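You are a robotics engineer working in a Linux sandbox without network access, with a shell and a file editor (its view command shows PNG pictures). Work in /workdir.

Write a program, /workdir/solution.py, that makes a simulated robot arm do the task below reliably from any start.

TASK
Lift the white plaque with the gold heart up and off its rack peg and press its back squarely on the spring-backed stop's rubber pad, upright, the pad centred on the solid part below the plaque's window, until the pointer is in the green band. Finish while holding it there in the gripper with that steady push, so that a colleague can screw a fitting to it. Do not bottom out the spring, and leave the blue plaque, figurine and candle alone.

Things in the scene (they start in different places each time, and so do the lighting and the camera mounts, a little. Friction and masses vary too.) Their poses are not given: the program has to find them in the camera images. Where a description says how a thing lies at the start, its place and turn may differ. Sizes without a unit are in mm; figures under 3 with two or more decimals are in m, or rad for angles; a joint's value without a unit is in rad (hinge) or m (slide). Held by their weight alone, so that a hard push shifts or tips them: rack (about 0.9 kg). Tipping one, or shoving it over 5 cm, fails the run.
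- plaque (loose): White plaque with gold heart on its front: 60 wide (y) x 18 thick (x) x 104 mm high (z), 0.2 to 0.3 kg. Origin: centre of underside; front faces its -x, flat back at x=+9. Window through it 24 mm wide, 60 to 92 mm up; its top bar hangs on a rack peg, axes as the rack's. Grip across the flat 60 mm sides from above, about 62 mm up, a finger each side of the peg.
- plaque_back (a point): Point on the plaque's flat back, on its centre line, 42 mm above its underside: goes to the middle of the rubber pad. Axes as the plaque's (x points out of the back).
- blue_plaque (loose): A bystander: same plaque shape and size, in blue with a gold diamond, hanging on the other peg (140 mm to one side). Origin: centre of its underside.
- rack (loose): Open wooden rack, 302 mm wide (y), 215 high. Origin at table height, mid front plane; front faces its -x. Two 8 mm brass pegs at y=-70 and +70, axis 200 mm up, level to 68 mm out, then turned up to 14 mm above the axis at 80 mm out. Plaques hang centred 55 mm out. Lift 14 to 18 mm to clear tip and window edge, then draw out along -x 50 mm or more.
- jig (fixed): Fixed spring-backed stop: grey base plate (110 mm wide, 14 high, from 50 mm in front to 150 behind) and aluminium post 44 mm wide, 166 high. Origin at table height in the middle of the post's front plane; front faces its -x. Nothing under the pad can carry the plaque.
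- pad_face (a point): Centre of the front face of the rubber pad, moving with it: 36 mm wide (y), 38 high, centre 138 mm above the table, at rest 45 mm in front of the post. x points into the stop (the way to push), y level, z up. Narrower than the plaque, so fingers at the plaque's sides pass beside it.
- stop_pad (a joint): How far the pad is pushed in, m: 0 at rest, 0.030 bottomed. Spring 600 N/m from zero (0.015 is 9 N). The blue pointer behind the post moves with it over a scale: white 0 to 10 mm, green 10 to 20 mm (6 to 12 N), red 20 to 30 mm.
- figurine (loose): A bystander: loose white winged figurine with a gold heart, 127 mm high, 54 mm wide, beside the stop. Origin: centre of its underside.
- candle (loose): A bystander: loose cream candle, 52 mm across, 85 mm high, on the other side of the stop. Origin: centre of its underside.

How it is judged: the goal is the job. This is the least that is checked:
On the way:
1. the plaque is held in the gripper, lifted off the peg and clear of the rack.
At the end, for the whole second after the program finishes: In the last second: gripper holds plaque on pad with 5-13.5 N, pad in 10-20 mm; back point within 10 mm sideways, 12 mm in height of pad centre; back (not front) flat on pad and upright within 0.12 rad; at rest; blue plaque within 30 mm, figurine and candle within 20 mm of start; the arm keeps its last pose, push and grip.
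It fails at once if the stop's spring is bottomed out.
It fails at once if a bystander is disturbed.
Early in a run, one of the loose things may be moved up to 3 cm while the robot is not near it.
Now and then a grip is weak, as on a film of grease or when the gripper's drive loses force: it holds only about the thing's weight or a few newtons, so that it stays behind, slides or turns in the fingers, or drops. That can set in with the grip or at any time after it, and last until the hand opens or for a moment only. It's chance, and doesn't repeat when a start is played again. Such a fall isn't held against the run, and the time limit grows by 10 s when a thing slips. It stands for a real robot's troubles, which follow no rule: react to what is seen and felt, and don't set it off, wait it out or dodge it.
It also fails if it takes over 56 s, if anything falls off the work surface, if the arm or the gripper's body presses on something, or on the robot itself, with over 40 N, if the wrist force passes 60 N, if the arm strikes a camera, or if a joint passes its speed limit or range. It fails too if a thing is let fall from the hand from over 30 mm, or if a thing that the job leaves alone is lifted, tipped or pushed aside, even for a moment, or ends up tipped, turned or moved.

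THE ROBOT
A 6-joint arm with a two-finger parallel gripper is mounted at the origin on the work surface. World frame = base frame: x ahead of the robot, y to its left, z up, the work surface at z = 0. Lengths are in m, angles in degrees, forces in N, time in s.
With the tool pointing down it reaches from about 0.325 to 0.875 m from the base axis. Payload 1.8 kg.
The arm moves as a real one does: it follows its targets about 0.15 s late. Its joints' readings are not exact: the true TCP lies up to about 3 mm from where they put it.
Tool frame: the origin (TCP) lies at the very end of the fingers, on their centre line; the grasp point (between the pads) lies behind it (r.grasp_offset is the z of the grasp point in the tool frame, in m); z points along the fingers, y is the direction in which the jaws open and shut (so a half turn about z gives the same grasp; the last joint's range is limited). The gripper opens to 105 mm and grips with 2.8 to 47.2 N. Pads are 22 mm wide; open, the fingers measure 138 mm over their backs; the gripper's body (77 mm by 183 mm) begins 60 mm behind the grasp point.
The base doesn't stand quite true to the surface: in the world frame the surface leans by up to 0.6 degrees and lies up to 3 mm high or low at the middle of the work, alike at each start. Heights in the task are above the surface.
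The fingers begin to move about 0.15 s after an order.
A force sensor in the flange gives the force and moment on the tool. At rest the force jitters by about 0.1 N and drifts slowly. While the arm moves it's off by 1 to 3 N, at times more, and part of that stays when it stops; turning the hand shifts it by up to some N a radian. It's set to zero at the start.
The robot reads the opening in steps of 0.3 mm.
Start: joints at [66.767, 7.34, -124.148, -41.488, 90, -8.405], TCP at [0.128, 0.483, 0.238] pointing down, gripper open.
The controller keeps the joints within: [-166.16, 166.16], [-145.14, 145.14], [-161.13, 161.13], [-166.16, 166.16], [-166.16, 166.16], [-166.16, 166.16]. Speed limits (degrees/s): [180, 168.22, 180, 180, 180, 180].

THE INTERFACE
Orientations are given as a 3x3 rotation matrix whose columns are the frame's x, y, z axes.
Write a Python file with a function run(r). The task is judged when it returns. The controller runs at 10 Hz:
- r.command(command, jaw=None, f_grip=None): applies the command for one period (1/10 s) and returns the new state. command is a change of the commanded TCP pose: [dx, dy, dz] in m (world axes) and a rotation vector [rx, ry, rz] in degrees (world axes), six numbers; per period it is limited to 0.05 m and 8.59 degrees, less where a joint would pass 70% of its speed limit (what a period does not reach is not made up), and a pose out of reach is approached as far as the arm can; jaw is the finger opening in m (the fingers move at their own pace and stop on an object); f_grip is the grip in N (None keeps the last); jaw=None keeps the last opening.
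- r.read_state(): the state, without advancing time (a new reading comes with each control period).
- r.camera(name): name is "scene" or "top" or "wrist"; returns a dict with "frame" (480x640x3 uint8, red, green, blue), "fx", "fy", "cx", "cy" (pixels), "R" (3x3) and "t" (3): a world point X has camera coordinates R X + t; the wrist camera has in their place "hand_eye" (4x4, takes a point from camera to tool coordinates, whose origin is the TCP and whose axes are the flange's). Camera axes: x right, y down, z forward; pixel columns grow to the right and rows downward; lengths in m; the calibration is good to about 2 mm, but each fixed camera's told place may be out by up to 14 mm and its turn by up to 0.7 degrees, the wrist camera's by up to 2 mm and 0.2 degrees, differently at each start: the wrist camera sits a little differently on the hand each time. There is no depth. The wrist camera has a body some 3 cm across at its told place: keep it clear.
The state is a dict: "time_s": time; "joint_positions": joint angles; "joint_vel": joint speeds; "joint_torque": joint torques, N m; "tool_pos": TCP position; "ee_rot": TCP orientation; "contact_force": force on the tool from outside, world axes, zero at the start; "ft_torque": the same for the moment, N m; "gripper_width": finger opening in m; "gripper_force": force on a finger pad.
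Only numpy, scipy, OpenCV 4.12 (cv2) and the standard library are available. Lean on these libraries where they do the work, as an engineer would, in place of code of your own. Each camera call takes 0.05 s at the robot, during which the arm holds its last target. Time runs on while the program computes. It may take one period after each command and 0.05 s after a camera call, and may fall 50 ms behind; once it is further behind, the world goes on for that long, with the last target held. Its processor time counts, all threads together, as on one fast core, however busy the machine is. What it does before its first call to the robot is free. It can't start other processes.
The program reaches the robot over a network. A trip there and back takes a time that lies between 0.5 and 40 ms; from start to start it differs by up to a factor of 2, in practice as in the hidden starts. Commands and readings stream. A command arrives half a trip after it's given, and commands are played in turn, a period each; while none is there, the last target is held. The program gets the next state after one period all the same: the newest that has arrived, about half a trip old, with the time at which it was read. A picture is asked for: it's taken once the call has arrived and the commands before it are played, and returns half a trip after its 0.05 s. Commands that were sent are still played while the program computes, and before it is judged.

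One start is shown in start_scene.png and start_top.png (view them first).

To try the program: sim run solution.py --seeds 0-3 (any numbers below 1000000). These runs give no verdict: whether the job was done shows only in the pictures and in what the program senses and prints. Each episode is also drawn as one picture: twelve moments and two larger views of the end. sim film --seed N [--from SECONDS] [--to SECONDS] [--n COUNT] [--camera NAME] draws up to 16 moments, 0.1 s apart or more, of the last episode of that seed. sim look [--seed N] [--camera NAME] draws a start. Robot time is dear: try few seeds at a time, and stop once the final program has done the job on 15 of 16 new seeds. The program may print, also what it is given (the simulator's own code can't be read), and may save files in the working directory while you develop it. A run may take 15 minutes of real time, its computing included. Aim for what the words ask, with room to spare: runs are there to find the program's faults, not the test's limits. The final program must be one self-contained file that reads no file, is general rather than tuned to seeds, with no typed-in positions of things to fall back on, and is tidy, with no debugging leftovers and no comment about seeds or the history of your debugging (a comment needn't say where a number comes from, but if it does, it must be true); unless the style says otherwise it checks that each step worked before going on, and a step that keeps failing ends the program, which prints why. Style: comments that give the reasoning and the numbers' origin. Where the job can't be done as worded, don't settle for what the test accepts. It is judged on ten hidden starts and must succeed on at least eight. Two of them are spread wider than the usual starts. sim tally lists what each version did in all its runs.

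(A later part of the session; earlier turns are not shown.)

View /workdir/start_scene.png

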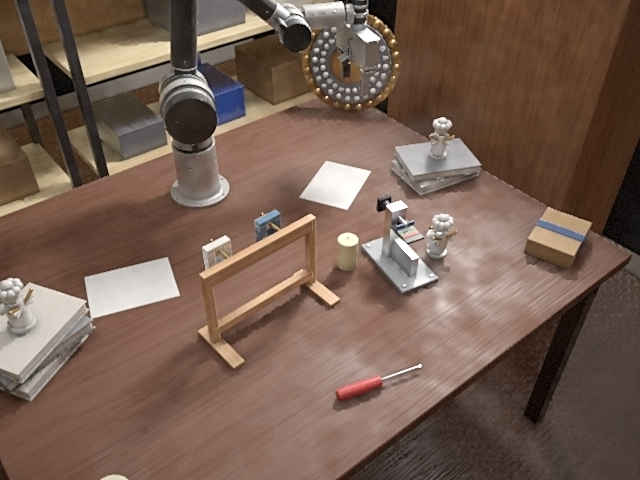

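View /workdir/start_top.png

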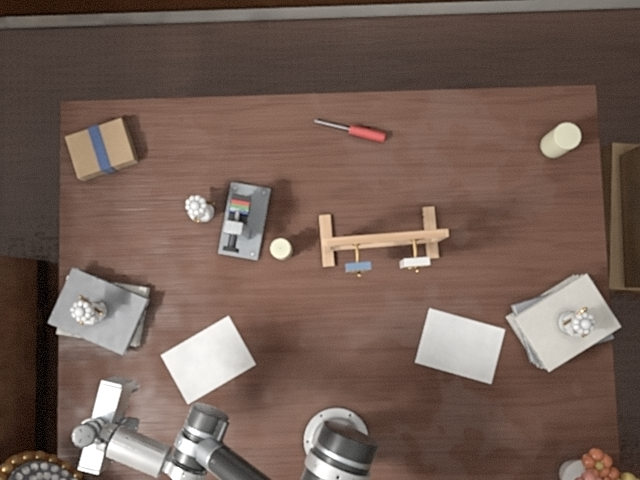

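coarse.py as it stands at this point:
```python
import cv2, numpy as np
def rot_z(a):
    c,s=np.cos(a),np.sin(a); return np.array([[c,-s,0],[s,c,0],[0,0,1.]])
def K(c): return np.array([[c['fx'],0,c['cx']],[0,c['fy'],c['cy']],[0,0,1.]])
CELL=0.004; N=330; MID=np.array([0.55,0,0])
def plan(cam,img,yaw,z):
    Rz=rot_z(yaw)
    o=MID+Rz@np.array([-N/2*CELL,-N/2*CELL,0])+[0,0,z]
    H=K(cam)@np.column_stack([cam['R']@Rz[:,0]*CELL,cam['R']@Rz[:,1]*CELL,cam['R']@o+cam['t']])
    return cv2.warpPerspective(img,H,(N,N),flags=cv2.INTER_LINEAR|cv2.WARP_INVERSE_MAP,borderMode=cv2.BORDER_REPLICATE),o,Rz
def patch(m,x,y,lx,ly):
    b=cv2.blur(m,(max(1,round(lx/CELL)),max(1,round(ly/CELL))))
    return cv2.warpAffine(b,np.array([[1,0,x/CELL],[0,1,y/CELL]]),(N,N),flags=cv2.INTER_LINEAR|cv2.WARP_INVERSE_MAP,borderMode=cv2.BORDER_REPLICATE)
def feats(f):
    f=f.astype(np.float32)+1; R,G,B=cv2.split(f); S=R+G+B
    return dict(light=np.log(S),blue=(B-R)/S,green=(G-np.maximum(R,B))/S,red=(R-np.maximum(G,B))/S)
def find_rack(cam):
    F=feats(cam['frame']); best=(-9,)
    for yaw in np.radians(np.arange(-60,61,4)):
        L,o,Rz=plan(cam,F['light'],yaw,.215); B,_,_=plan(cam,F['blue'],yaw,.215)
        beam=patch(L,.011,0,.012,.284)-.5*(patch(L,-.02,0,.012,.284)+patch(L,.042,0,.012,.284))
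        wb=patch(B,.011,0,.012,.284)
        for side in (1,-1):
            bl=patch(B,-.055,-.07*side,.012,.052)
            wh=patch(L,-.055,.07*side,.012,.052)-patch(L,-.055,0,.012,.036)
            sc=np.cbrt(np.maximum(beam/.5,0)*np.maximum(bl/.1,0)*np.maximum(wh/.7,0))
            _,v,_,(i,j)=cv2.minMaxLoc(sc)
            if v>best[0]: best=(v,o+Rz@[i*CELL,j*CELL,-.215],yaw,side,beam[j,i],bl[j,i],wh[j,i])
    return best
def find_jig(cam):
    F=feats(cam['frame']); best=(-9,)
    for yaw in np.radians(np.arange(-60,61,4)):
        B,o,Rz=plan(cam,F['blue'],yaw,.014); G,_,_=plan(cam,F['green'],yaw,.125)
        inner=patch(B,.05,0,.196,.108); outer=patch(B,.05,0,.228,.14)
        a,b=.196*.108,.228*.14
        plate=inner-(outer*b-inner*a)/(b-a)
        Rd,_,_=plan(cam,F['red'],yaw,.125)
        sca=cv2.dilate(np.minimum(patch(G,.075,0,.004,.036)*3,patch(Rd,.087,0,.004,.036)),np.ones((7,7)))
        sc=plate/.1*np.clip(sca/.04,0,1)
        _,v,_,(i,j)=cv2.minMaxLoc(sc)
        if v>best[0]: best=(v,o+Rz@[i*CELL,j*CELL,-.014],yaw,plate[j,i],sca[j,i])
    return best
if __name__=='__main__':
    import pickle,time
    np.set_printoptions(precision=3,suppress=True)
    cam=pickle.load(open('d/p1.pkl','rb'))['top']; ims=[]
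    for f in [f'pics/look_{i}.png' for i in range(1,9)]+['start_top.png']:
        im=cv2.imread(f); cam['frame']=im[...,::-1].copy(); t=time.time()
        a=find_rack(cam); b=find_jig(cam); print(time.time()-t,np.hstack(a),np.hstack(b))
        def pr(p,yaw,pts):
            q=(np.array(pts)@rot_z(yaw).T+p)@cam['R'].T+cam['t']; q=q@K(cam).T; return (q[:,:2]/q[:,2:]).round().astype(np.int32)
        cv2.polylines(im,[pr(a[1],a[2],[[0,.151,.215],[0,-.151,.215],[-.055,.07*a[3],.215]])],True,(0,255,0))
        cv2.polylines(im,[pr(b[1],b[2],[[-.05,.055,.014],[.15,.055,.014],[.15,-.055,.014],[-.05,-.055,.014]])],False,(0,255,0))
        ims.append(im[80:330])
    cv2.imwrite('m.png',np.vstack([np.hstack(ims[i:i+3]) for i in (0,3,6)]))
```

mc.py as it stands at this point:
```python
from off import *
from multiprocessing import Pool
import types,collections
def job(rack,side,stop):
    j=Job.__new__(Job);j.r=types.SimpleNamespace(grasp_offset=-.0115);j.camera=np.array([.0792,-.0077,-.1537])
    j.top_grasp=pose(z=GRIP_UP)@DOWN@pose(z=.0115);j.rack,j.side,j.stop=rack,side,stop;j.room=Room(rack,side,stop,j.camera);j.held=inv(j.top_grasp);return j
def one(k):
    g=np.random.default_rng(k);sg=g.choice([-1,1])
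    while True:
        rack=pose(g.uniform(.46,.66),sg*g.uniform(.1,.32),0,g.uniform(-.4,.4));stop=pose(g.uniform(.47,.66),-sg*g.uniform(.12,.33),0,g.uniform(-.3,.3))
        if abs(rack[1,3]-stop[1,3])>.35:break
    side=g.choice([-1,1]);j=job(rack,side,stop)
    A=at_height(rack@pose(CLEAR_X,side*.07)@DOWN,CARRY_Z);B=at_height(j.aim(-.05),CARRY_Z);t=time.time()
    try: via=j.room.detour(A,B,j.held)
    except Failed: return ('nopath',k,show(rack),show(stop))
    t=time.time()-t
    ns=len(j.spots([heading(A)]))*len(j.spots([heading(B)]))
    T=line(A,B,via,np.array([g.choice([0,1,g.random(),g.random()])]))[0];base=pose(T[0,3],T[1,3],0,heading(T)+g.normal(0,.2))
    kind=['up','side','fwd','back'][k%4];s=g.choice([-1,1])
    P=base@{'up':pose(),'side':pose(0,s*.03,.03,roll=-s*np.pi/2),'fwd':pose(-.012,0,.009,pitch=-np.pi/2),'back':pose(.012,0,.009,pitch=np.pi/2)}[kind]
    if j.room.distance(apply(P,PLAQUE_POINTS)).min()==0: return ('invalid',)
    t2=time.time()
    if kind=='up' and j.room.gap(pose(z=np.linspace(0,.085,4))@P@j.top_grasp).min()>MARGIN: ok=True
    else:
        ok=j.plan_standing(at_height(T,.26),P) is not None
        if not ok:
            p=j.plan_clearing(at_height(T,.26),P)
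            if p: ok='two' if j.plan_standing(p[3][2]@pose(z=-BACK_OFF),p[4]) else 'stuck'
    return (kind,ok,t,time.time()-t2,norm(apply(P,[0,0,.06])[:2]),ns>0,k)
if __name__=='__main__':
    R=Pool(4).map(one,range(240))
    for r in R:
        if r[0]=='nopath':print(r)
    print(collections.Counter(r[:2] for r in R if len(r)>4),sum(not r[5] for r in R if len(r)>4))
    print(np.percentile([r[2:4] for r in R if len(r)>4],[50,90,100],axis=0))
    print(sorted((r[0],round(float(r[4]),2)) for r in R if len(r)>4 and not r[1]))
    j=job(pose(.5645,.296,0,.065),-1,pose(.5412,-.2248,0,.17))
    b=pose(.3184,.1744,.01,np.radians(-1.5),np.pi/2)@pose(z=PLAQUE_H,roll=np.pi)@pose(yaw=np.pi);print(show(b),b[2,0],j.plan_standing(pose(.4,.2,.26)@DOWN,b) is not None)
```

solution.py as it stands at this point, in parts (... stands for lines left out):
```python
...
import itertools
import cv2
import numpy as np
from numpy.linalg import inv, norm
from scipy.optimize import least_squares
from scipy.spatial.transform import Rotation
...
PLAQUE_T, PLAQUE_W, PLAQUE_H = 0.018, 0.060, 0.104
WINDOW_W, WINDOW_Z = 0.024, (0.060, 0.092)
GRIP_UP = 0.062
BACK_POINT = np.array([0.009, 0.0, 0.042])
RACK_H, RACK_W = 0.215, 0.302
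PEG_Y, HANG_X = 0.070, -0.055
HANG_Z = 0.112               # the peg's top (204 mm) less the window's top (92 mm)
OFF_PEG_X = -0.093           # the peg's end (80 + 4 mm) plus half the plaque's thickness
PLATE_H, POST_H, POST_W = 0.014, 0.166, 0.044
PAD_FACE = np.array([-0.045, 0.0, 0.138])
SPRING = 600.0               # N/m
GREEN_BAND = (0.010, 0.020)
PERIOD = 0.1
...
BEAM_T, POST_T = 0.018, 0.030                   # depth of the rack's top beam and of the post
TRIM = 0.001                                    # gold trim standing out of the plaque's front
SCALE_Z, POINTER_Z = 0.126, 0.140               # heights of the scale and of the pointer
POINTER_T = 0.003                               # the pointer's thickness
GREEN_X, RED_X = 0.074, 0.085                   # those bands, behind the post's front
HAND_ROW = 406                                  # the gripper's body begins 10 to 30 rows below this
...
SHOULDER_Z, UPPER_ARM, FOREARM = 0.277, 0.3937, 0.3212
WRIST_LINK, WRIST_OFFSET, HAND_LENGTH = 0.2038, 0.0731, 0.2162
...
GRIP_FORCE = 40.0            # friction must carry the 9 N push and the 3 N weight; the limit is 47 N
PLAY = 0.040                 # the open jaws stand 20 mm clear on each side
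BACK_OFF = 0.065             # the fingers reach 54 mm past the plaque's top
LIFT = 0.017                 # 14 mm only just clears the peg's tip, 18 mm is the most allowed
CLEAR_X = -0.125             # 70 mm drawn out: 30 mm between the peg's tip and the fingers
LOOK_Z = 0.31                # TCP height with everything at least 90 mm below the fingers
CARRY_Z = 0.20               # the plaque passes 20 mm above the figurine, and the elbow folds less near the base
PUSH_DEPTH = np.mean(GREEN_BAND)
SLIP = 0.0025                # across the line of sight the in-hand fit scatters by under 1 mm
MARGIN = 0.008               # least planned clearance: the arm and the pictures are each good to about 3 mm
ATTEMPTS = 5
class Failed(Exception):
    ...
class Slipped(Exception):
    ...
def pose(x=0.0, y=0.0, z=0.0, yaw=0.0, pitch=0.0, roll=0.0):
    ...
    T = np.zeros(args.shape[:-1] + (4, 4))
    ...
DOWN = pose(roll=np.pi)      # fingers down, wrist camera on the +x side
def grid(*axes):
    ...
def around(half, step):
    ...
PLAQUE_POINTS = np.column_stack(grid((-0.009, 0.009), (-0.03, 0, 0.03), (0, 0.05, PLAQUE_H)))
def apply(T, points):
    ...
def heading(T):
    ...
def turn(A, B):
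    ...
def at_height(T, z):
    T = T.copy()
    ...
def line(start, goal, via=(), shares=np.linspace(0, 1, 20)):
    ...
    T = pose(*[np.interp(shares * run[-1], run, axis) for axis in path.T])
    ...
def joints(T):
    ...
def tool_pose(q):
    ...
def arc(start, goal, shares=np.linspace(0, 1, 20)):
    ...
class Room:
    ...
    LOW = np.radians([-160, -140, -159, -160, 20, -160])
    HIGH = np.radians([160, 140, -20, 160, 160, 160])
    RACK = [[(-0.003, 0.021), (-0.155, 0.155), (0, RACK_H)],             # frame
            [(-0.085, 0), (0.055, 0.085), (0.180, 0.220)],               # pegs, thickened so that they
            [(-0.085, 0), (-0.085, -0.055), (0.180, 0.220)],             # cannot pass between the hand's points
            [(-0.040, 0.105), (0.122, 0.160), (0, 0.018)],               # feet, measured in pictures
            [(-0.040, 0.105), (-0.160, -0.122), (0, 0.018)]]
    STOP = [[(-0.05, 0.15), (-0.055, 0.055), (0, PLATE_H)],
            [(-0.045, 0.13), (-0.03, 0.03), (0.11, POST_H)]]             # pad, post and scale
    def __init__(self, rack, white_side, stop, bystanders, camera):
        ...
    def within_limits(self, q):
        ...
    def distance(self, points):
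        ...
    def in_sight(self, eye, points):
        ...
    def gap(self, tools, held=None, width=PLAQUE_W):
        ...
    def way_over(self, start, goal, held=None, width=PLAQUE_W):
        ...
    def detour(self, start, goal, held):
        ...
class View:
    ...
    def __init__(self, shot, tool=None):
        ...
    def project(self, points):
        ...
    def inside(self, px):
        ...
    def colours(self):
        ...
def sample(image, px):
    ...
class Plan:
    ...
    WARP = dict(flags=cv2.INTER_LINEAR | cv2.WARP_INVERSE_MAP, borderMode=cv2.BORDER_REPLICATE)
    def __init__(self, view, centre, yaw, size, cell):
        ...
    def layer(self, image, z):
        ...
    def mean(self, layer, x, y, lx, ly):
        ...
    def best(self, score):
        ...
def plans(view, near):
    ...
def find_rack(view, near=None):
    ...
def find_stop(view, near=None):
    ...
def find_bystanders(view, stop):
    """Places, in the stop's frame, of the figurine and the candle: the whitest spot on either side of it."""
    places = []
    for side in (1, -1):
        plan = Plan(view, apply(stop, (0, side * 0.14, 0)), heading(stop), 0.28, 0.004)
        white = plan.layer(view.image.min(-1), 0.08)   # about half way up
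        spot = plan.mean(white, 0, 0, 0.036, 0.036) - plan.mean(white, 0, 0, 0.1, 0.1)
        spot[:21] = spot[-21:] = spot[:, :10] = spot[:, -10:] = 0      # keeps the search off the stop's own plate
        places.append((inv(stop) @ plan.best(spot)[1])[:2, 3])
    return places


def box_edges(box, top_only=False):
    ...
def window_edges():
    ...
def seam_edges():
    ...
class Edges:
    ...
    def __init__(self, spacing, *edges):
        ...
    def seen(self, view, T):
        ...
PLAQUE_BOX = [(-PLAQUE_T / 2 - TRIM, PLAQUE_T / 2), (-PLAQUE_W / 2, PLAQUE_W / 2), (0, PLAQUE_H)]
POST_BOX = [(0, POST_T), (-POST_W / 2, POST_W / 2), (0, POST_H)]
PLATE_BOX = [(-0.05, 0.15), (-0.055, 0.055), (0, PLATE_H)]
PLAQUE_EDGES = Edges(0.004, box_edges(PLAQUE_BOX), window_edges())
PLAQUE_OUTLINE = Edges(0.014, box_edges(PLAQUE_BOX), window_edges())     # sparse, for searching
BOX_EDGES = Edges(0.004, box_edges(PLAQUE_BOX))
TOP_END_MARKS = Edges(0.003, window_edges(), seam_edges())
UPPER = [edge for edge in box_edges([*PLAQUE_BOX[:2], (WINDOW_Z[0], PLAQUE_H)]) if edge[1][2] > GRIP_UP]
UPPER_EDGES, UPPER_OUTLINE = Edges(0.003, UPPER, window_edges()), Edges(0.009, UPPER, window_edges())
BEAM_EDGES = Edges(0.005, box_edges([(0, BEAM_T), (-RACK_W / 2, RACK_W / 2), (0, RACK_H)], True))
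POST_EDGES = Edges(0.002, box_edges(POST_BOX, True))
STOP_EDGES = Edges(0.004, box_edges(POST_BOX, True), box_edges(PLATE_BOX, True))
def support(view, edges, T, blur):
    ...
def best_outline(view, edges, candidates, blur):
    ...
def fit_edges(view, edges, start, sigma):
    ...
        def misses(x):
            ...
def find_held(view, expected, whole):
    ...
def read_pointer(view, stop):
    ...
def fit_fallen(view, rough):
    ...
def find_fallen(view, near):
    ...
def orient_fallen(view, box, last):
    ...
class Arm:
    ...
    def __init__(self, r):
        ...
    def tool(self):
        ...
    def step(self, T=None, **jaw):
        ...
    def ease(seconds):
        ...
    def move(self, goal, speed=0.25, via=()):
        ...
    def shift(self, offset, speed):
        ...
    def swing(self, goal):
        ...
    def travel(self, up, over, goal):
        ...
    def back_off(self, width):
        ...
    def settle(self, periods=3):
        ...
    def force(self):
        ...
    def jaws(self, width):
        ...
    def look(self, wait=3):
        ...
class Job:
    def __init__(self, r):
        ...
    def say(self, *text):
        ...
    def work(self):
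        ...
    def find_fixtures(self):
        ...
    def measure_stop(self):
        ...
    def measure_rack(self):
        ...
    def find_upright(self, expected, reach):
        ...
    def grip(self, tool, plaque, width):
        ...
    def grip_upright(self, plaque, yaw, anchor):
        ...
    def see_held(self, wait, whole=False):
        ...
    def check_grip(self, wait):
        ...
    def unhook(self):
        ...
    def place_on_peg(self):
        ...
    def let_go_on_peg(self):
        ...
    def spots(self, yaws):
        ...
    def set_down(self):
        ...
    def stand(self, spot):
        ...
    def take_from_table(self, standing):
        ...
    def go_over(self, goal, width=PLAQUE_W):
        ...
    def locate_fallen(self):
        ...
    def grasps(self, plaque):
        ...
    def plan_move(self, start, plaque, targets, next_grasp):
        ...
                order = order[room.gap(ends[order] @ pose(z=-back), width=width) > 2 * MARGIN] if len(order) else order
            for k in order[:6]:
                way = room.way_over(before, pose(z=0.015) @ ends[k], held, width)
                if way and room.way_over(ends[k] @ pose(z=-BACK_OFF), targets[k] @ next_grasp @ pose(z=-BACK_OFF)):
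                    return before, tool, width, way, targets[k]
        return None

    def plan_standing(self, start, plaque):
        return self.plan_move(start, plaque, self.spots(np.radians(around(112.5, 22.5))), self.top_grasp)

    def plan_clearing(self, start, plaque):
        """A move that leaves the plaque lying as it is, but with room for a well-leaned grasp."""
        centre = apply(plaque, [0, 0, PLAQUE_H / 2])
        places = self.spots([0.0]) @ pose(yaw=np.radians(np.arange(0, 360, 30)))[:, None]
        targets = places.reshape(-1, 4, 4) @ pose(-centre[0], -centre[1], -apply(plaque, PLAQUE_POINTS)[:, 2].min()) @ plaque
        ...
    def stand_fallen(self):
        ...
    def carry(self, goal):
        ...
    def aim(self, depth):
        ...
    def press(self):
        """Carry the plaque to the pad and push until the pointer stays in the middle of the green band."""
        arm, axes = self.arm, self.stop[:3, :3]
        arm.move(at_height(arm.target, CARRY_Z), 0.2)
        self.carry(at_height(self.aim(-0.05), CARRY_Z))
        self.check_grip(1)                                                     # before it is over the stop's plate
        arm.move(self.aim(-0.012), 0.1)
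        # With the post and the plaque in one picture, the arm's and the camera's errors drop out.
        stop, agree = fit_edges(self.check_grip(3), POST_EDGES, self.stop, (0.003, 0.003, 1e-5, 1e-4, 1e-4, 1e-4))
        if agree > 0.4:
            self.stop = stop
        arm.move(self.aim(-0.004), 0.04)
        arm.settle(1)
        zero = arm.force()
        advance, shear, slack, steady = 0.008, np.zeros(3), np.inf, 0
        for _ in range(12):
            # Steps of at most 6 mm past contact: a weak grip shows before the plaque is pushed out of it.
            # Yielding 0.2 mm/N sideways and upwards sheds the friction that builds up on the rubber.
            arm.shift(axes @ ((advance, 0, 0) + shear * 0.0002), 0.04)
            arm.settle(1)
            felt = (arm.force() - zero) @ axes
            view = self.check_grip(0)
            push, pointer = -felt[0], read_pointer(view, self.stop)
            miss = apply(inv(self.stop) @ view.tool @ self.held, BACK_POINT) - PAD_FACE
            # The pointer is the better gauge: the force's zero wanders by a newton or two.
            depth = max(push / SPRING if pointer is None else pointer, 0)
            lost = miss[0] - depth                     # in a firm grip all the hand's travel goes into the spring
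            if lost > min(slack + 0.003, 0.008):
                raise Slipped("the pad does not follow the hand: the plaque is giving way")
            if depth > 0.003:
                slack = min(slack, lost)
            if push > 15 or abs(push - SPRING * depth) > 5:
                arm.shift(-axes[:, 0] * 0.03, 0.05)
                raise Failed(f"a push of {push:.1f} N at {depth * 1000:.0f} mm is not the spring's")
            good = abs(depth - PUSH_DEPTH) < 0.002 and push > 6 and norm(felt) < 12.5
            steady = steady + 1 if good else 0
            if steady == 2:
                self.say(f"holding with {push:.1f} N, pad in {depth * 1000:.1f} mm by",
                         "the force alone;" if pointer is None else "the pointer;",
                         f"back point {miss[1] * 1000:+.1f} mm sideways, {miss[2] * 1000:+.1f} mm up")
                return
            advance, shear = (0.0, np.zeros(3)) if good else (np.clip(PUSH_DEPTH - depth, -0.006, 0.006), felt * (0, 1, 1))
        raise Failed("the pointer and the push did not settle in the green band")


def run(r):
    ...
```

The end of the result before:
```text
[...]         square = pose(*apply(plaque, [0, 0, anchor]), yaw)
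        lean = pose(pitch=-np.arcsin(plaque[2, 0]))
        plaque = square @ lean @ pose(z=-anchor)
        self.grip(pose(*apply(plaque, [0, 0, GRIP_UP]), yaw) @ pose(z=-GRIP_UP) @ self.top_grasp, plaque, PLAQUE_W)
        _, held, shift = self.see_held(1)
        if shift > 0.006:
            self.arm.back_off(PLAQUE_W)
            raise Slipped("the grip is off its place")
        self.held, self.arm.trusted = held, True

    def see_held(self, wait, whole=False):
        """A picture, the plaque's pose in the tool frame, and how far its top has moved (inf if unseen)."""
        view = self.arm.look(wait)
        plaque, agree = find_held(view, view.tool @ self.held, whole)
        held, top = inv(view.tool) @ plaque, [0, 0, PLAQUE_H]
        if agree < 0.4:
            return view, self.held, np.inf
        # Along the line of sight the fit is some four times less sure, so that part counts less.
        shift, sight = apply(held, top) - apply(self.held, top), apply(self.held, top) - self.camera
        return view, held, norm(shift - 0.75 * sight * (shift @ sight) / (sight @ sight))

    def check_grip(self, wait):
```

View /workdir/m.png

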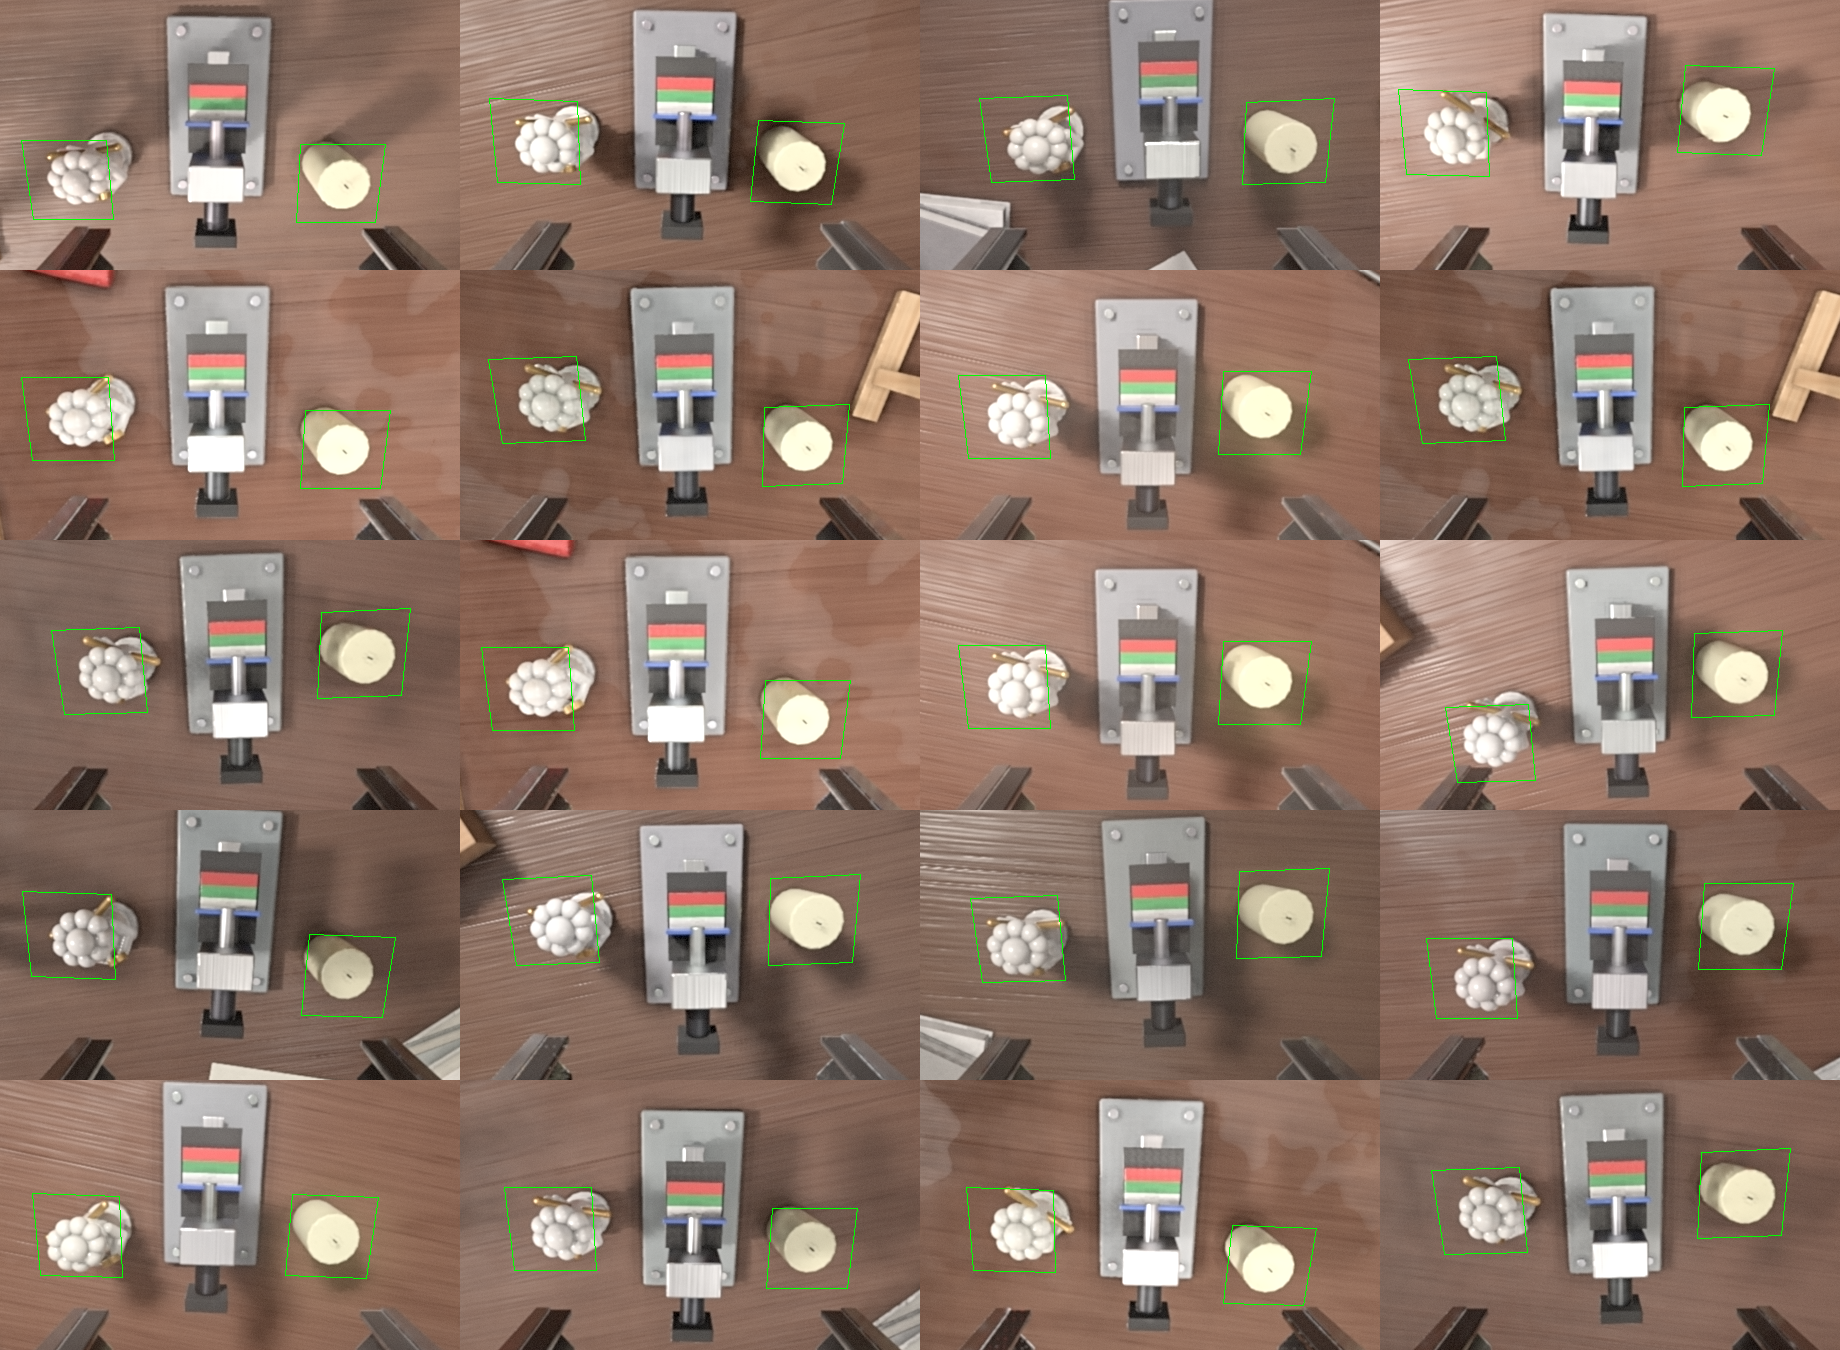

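```bash
cd /workdir; python3 - <<'E'
s=open('solution.py').read()
def rep(a,b):
    global s
    assert s.count(a)==1,a
    s=s.replace(a,b)
rep("0.08)   # about half way up","0.10)   # between the candle's top and the figurine's")
rep('''            # The pointer is the better gauge: the force's zero wanders by a newton or two.
''','''            # The pointer is the better gauge, as the force's zero wanders by a newton or two,
            # unless both the force and the hand's travel speak against its reading.
            if pointer is not None and min(abs(pointer - push / SPRING), abs(pointer - miss[0])) > 0.005:
                pointer = None
''')
rep("if push > 15 or abs(push - SPRING * depth) > 5:","if push > 15 or depth > 0.024:             # the spring bottoms out at 18 N, 30 mm")
rep('''f"a push of {push:.1f} N at {depth * 1000:.0f} mm is not the spring's"''','''f"the push overshot: {push:.1f} N at {depth * 1000:.0f} mm"''')
rep("        return places\n" if False else "        return best" if False else "    def plan_standing(self, start, plaque):\n",'    def plan_standing(self, start, plaque):\n        """A move that leaves the plaque upright, facing a way that joint 6 can match."""\n')
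open('solution.py','w').write(s)
E
sim run solution.py --seeds 115,116,134,137,200-203 2>&1 || sim run solution.py --seeds 115,116,134,137,200,201,202,203
```

```text
seed 115: ran (24.26 s, 1.28 s of it while the program computed)
  peaks (forces smoothed over 0.04 s; joint_speed as a share of its limit): {'wrist_N': 8.85, 'joint_speed': 0.29}
  printed:
    22.9 s: holding with 9.4 N, pad in 14.5 mm by the pointer; back point +0.6 mm sideways, +0.9 mm up
seed 116: ran (23.06 s, 1.3 s of it while the program computed)
  peaks (forces smoothed over 0.04 s; joint_speed as a share of its limit): {'wrist_N': 8.6, 'joint_speed': 0.25}
  printed:
    21.7 s: holding with 8.8 N, pad in 14.8 mm by the pointer; back point +0.5 mm sideways, +0.7 mm up
seed 134: ran (21.22 s, 1.37 s of it while the program computed)
  peaks (forces smoothed over 0.04 s; joint_speed as a share of its limit): {'wrist_N': 8.8, 'joint_speed': 0.35}
  printed:
    19.9 s: holding with 9.6 N, pad in 14.3 mm by the pointer; back point +0.3 mm sideways, +0.7 mm up
seed 137: ran (23.72 s, 1.36 s of it while the program computed)
  peaks (forces smoothed over 0.04 s; joint_speed as a share of its limit): {'wrist_N': 8.54, 'joint_speed': 0.39}
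  printed:
    22.4 s: holding with 8.8 N, pad in 14.5 mm by the pointer; back point +0.4 mm sideways, +0.8 mm up
seed 200: ran (22.99 s, 1.36 s of it while the program computed)
  peaks (forces smoothed over 0.04 s; joint_speed as a share of its limit): {'wrist_N': 8.64, 'joint_speed': 0.31}
  printed:
    21.6 s: holding with 8.7 N, pad in 14.5 mm by the pointer; back point +0.6 mm sideways, +0.8 mm up
seed 201: ran (28.68 s, 1.5 s of it while the program computed)
  peaks (forces smoothed over 0.04 s; joint_speed as a share of its limit): {'wrist_N': 8.55, 'joint_speed': 0.26}
  printed:
    10.0 s: the gripper has lost its force
    27.3 s: holding with 8.2 N, pad in 14.5 mm by the pointer; back point +0.5 mm sideways, +0.8 mm up
seed 202: ran (23.87 s, 1.32 s of it while the program computed)
  peaks (forces smoothed over 0.04 s; joint_speed as a share of its limit): {'wrist_N': 8.39, 'joint_speed': 0.24}
  printed:
    22.5 s: holding with 9.2 N, pad in 14.5 mm by the pointer; back point +0.5 mm sideways, +0.9 mm up
seed 203: ran (23.84 s, 1.39 s of it while the program computed)
  peaks (forces smoothed over 0.04 s; joint_speed as a share of its limit): {'wrist_N': 8.46, 'joint_speed': 0.24}
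  printed:
    22.5 s: holding with 8.4 N, pad in 14.3 mm by the pointer; back point +0.2 mm sideways, +1.2 mm up
seed 115 drawn, picture: /workdir/pics/film_38_115.png
seed 116 drawn, picture: /workdir/pics/film_38_116.png
seed 134 drawn, picture: /workdir/pics/film_38_134.png
seed 137 drawn, picture: /workdir/pics/film_38_137.png
seed 200 drawn, picture: /workdir/pics/film_38_200.png
seed 201 drawn, picture: /workdir/pics/film_38_201.png
seed 202 drawn, picture: /workdir/pics/film_38_202.png
seed 203 drawn, picture: /workdir/pics/film_38_203.png
8 run
```

```bash
cd /workdir; sim run solution.py --seeds 204-211 | grep -v drawn; python3 -c "
import cv2,numpy as np,glob
fs=sorted(glob.glob('pics/film_38_*.png'))
im=[cv2.resize(cv2.imread(f)[675:],None,fx=.8,fy=.8) for f in fs]
cv2.imwrite('m.png',np.vstack([np.hstack(im[i:i+2]) for i in range(0,8,2)]))"; sim film --seed 134 --from 9 --to 18 --n 16
```

View /workdir/m.png

```text
seed 204: ran (25.66 s, 1.39 s of it while the program computed)
  peaks (forces smoothed over 0.04 s; joint_speed as a share of its limit): {'wrist_N': 8.35, 'joint_speed': 0.23}
  printed:
    24.3 s: holding with 8.7 N, pad in 14.5 mm by the pointer; back point +0.5 mm sideways, +0.9 mm up
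seed 205: ran (22.69 s, 1.43 s of it while the program computed)
  peaks (forces smoothed over 0.04 s; joint_speed as a share of its limit): {'wrist_N': 8.54, 'joint_speed': 0.33}
  printed:
    21.3 s: holding with 9.0 N, pad in 14.8 mm by the pointer; back point +0.5 mm sideways, +0.9 mm up
seed 206: ran (24.77 s, 1.41 s of it while the program computed)
  peaks (forces smoothed over 0.04 s; joint_speed as a share of its limit): {'wrist_N': 8.31, 'joint_speed': 0.33}
  printed:
    23.4 s: holding with 8.9 N, pad in 14.5 mm by the pointer; back point +0.3 mm sideways, +0.9 mm up
seed 207: ran (22.84 s, 1.46 s of it while the program computed)
  peaks (forces smoothed over 0.04 s; joint_speed as a share of its limit): {'wrist_N': 8.59, 'joint_speed': 0.25}
  printed:
    21.5 s: holding with 8.5 N, pad in 14.8 mm by the pointer; back point +0.6 mm sideways, +0.7 mm up
seed 208: ran (24.35 s, 1.36 s of it while the program computed)
  peaks (forces smoothed over 0.04 s; joint_speed as a share of its limit): {'wrist_N': 8.43, 'joint_speed': 0.23}
  printed:
    23.0 s: holding with 8.6 N, pad in 14.8 mm by the pointer; back point +0.5 mm sideways, +0.8 mm up
seed 209: ran (27.97 s, 1.54 s of it while the program computed)
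  peaks (forces smoothed over 0.04 s; joint_speed as a share of its limit): {'wrist_N': 8.78, 'joint_speed': 0.22}
  printed:
     9.2 s: the gripper has lost its force
    26.6 s: holding with 9.0 N, pad in 14.3 mm by the pointer; back point +0.4 mm sideways, +0.7 mm up
seed 210: ran (23.22 s, 1.32 s of it while the program computed)
  peaks (forces smoothed over 0.04 s; joint_speed as a share of its limit): {'wrist_N': 8.34, 'joint_speed': 0.22}
  printed:
    21.9 s: holding with 8.7 N, pad in 14.5 mm by the pointer; back point +0.5 mm sideways, +0.8 mm up
seed 211: ran (21.75 s, 1.38 s of it while the program computed)
  peaks (forces smoothed over 0.04 s; joint_speed as a share of its limit): {'wrist_N': 8.86, 'joint_speed': 0.25}
  printed:
    20.4 s: holding with 8.7 N, pad in 14.5 mm by the pointer; back point +0.4 mm sideways, +1.0 mm up
8 run
picture: /workdir/pics/part_0_134.png
```

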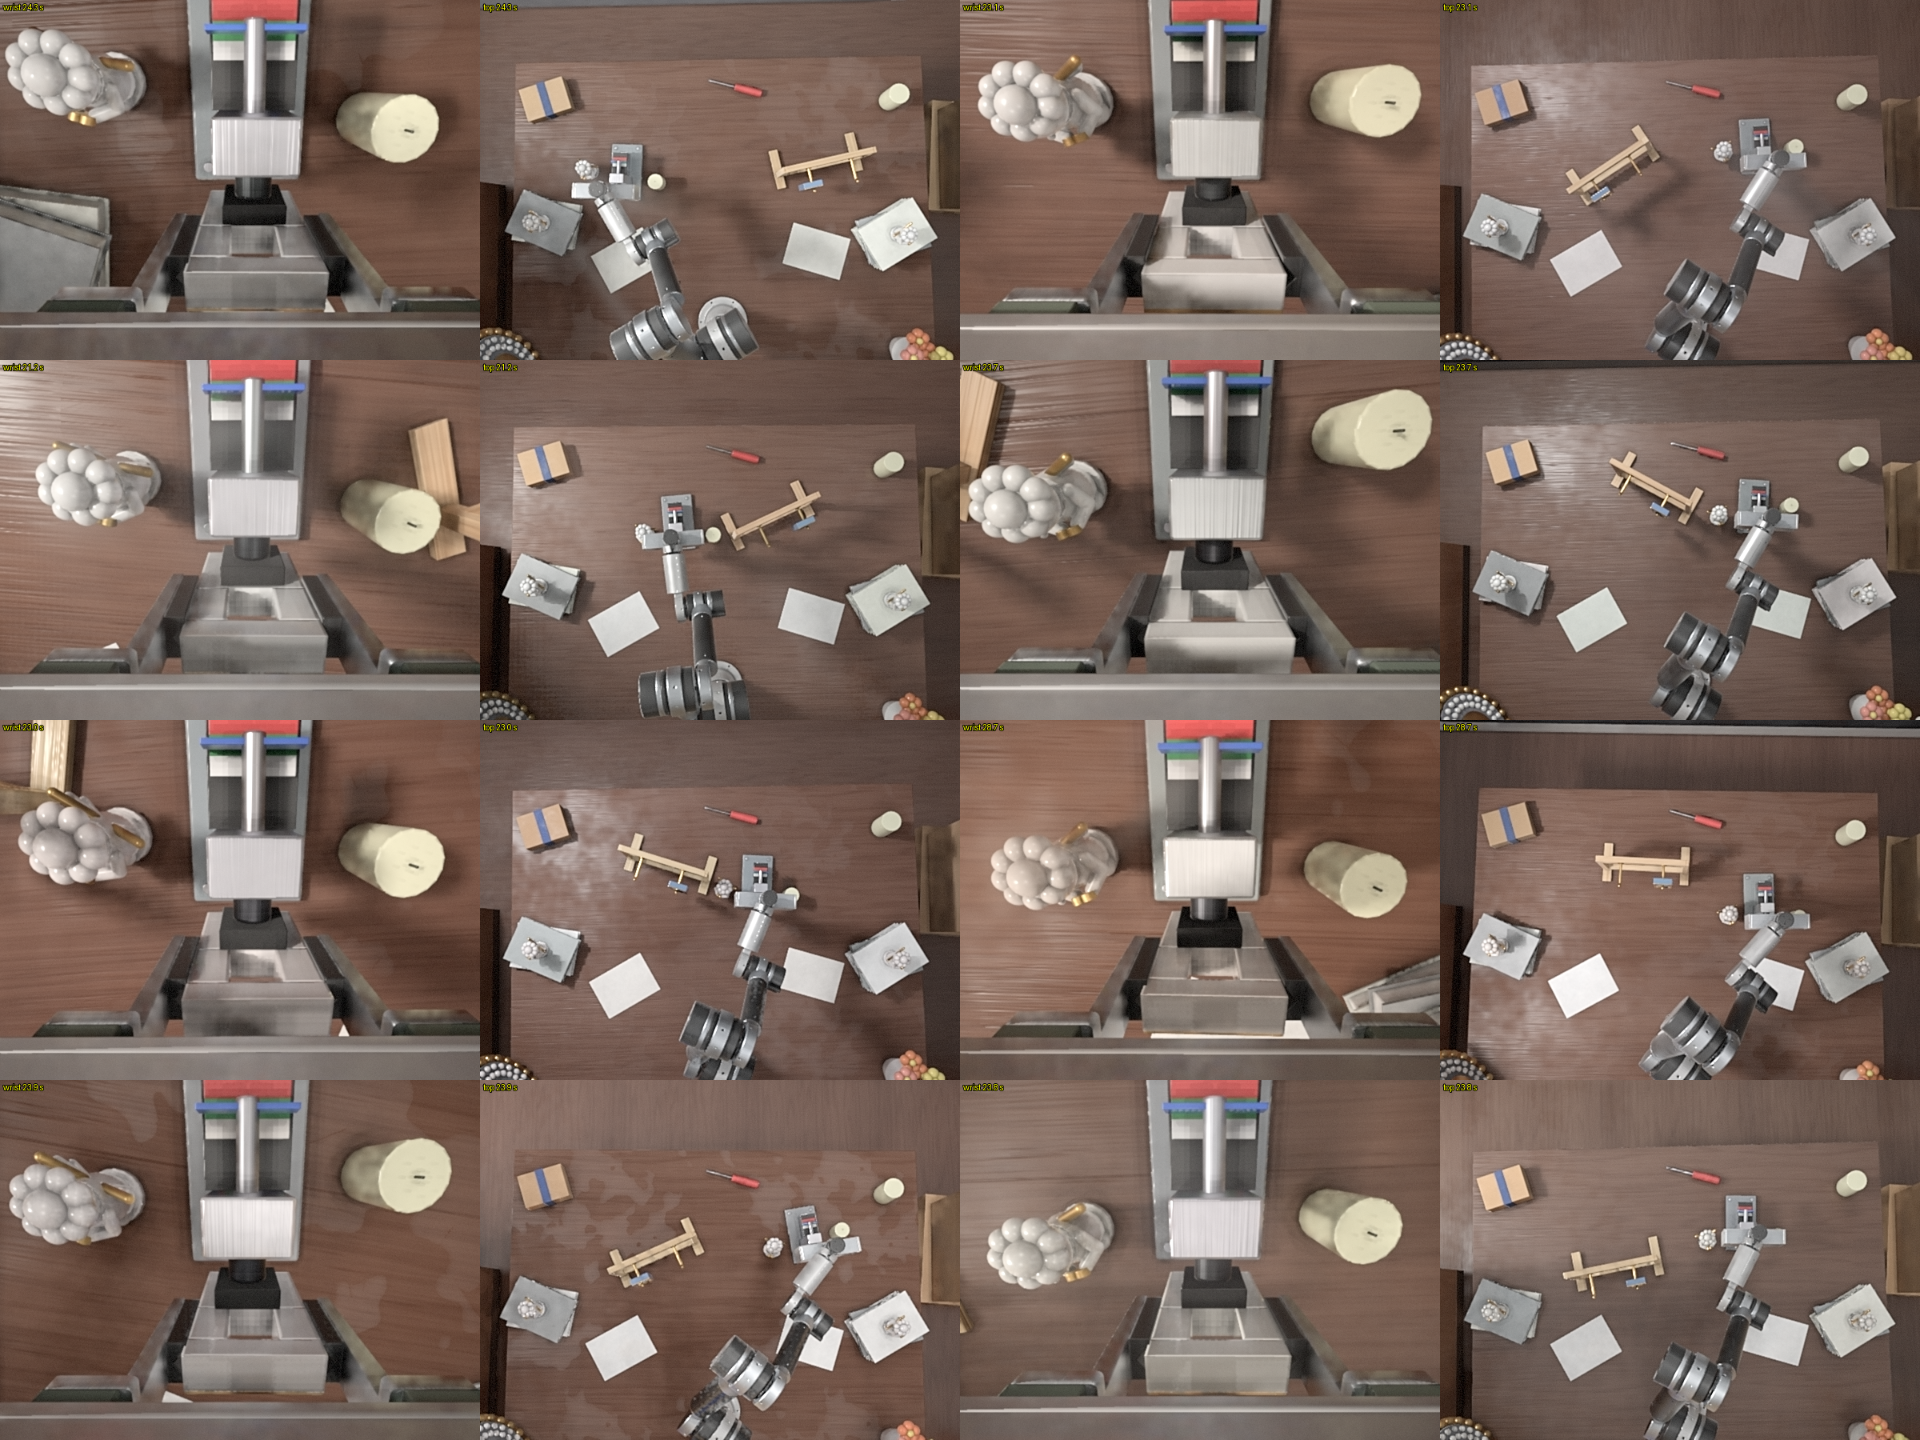

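```bash
cd /workdir; python3 -c "
import cv2,numpy as np,glob
fs=sorted(glob.glob('pics/film_*_20[4-9].png')+glob.glob('pics/film_*_21[01].png'))
im=[cv2.resize(cv2.imread(f)[675:],None,fx=.8,fy=.8) for f in fs]
cv2.imwrite('m.png',np.vstack([np.hstack(im[i:i+2]) for i in range(0,8,2)]))"
sed -i 's/Room(rack,side,stop,j.camera)/Room(rack,side,stop,[(0,.13),(0,-.125)],j.camera)/; s/print(show(b),b\[2,0\],/print(/; s/,show(rack),show(stop))/)/' mc.py; OMP_NUM_THREADS=1 python3 mc.py 2>&1 | head -3 | cut -c1-300; grep -n "DBG\|seed\|open(" solution.py; wc -l solution.py; sim tally | tail -8
```

View /workdir/m.png

View /workdir/pics/part_0_134.png

```text
Counter({('up', True): 56, ('side', False): 40, ('fwd', 'two'): 32, ('back', False): 28, ('fwd', True): 23, ('side', True): 10, ('side', 'two'): 9, ('fwd', False): 5, ('up', False): 4, ('back', 'two'): 1}) 0
[[0.0133 0.1023]
 [0.0426 0.1935]
1084 solution.py
version 6, dev.py: 2 runs, on seeds 7-8; peak wrist force 7 N, highest fall 114 mm, largest shift of a thing to be left alone 0 mm
version 7, dev.py: 1 runs, on seeds 9; peak wrist force 6 N, highest fall 0 mm, largest shift of a thing to be left alone 0 mm
version 8, dev.py: 1 runs, on seeds 0; peak wrist force 1 N, highest fall 0 mm, largest shift of a thing to be left alone 0 mm
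version 9, dev.py: 3 runs, on seeds 7-8,10; peak wrist force 3 N, highest fall 109 mm, largest shift of a thing to be left alone 0 mm
version 10, dev.py: 1 runs, on seeds 9; peak wrist force 13 N, highest fall 0 mm, largest shift of a thing to be left alone 0 mm
version 11, dev.py: 6 runs, on seeds 11-16; peak wrist force 10 N, highest fall 0 mm, largest shift of a thing to be left alone 0 mm
version 12, dev.py: 4 runs, on seeds 0,2,10,12; peak wrist force 14 N, highest fall 119 mm, largest shift of a thing to be left alone 0 mm
version 13, solution.py as it stands: 16 runs, on seeds 115-116,134,137,200-211; peak wrist force 9 N, highest fall 0 mm, largest shift of a thing to be left alone 0 mm
```

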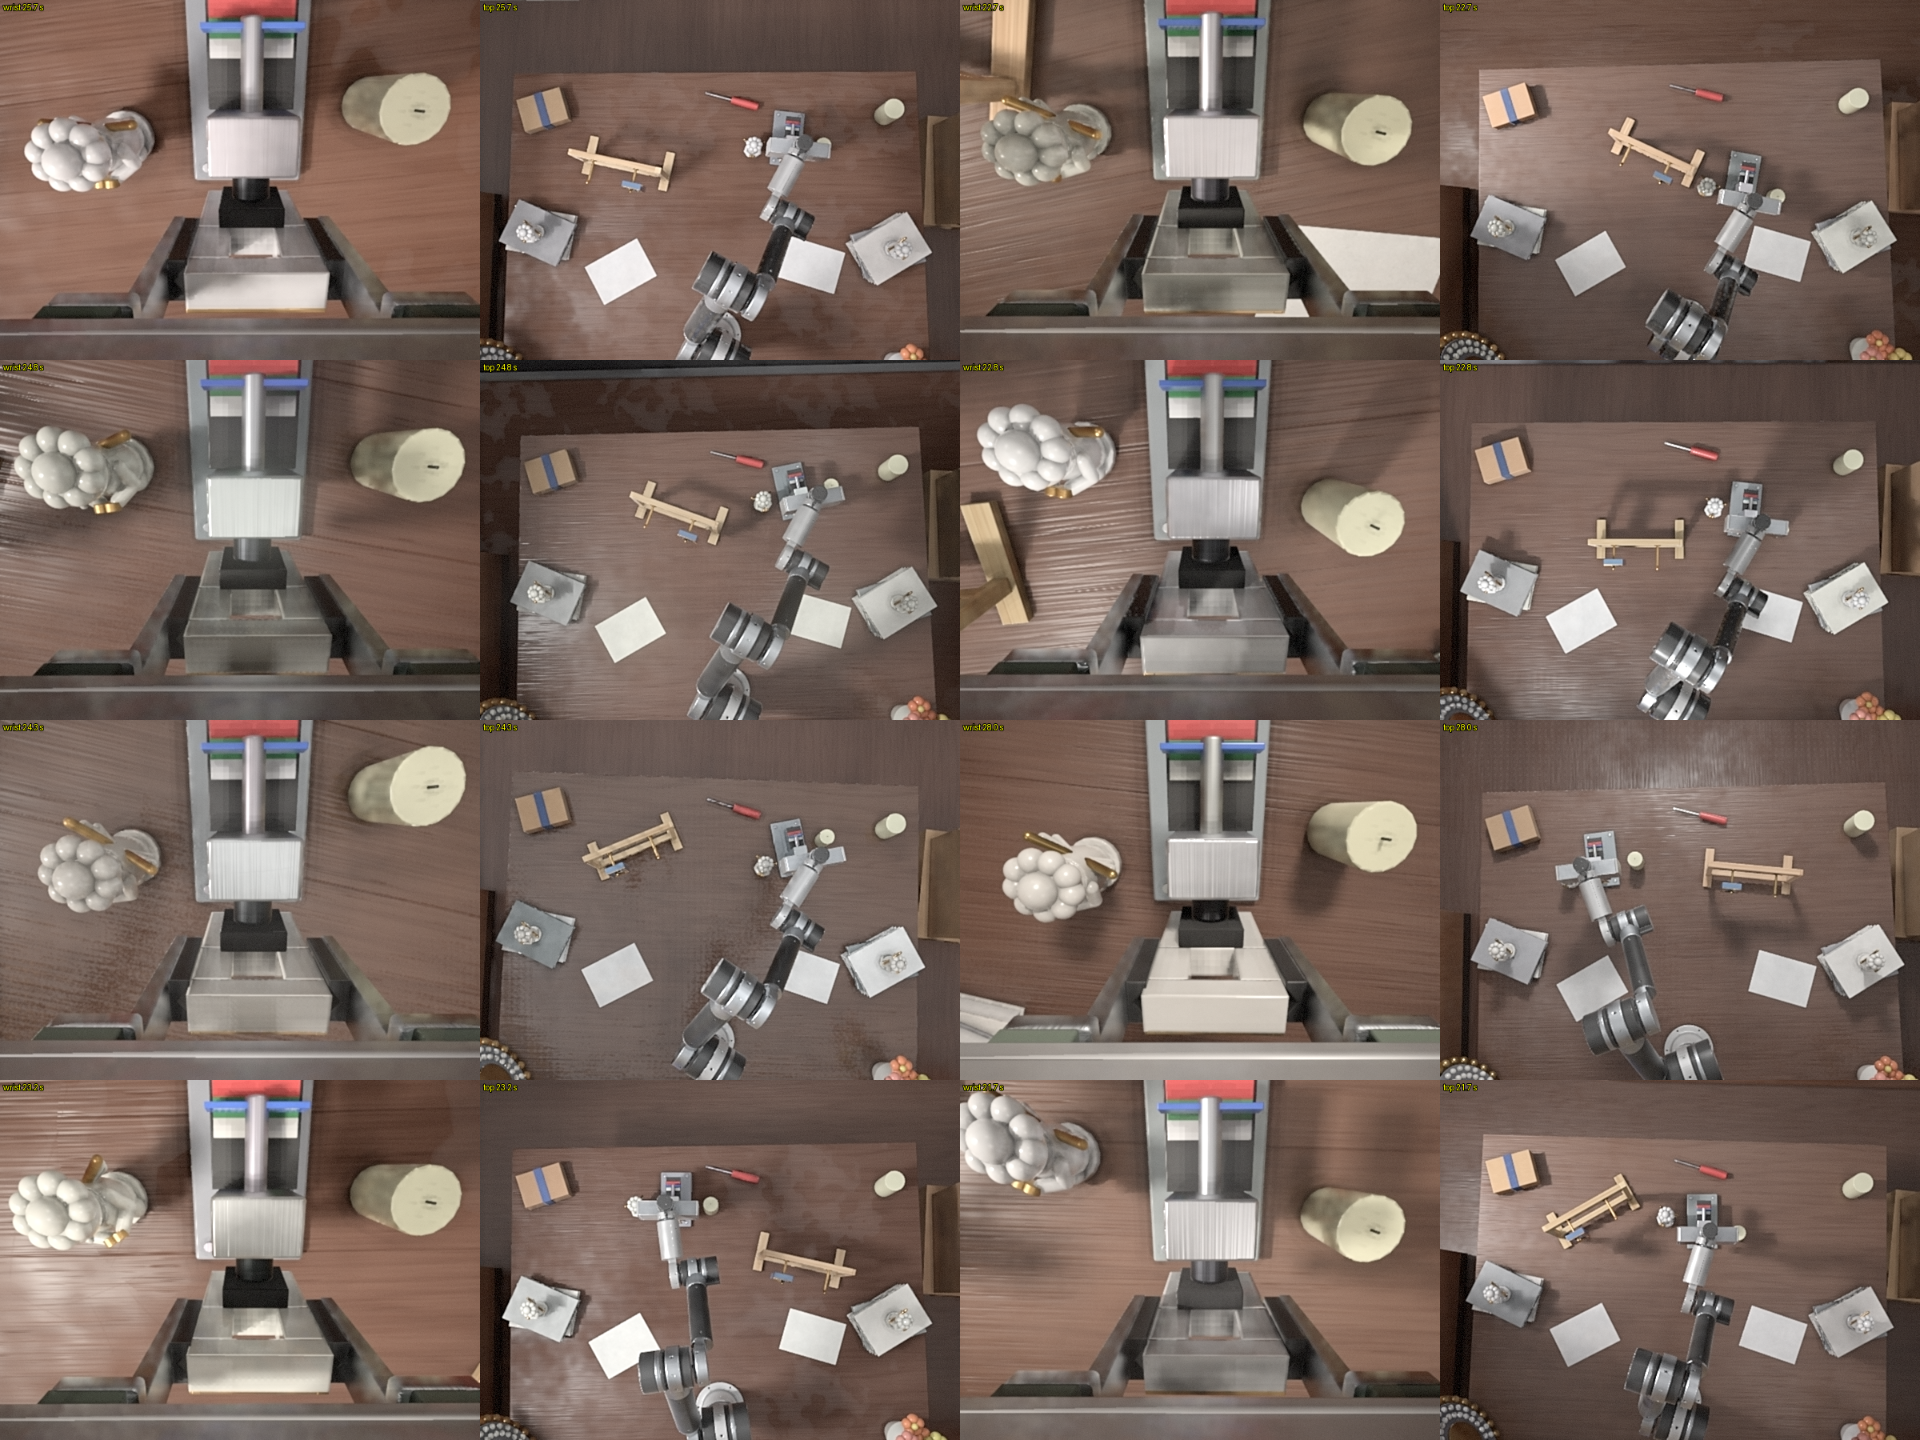

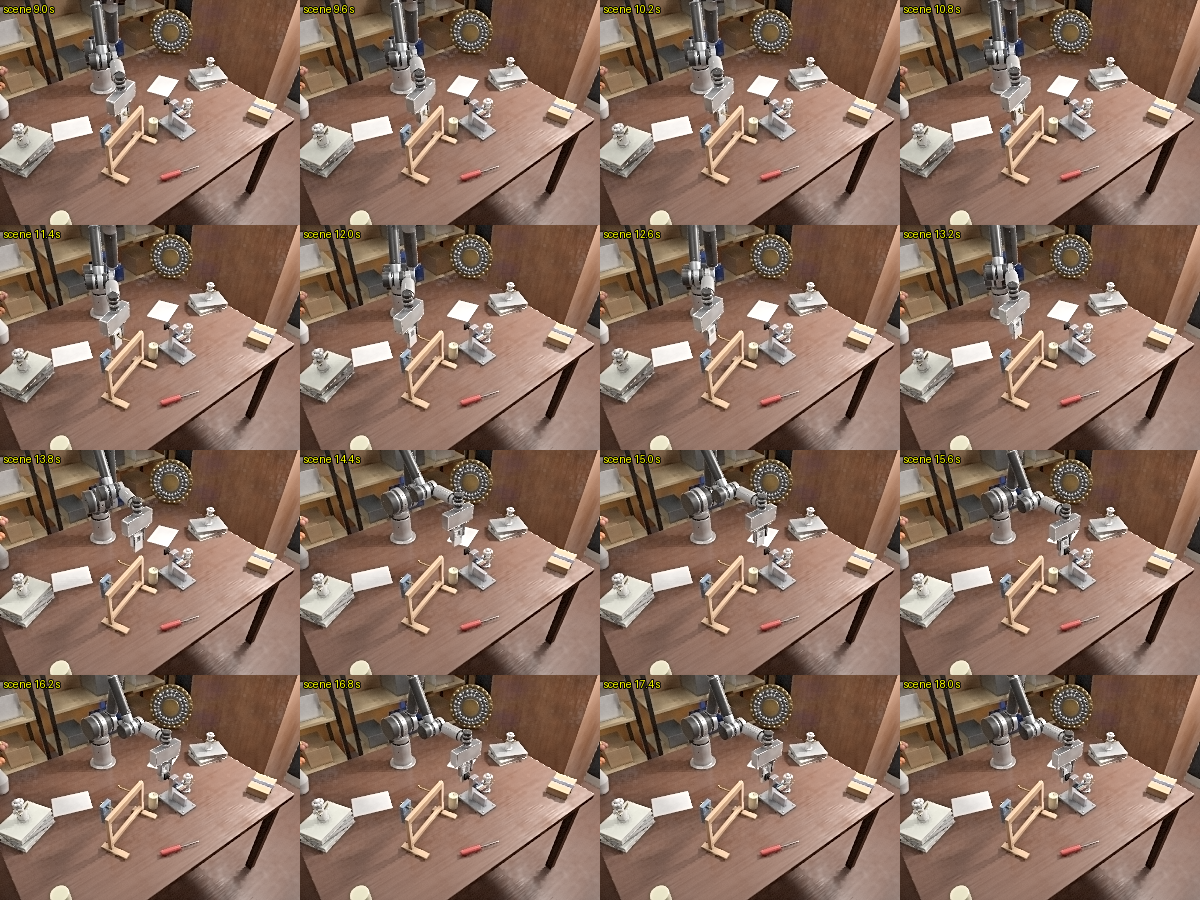

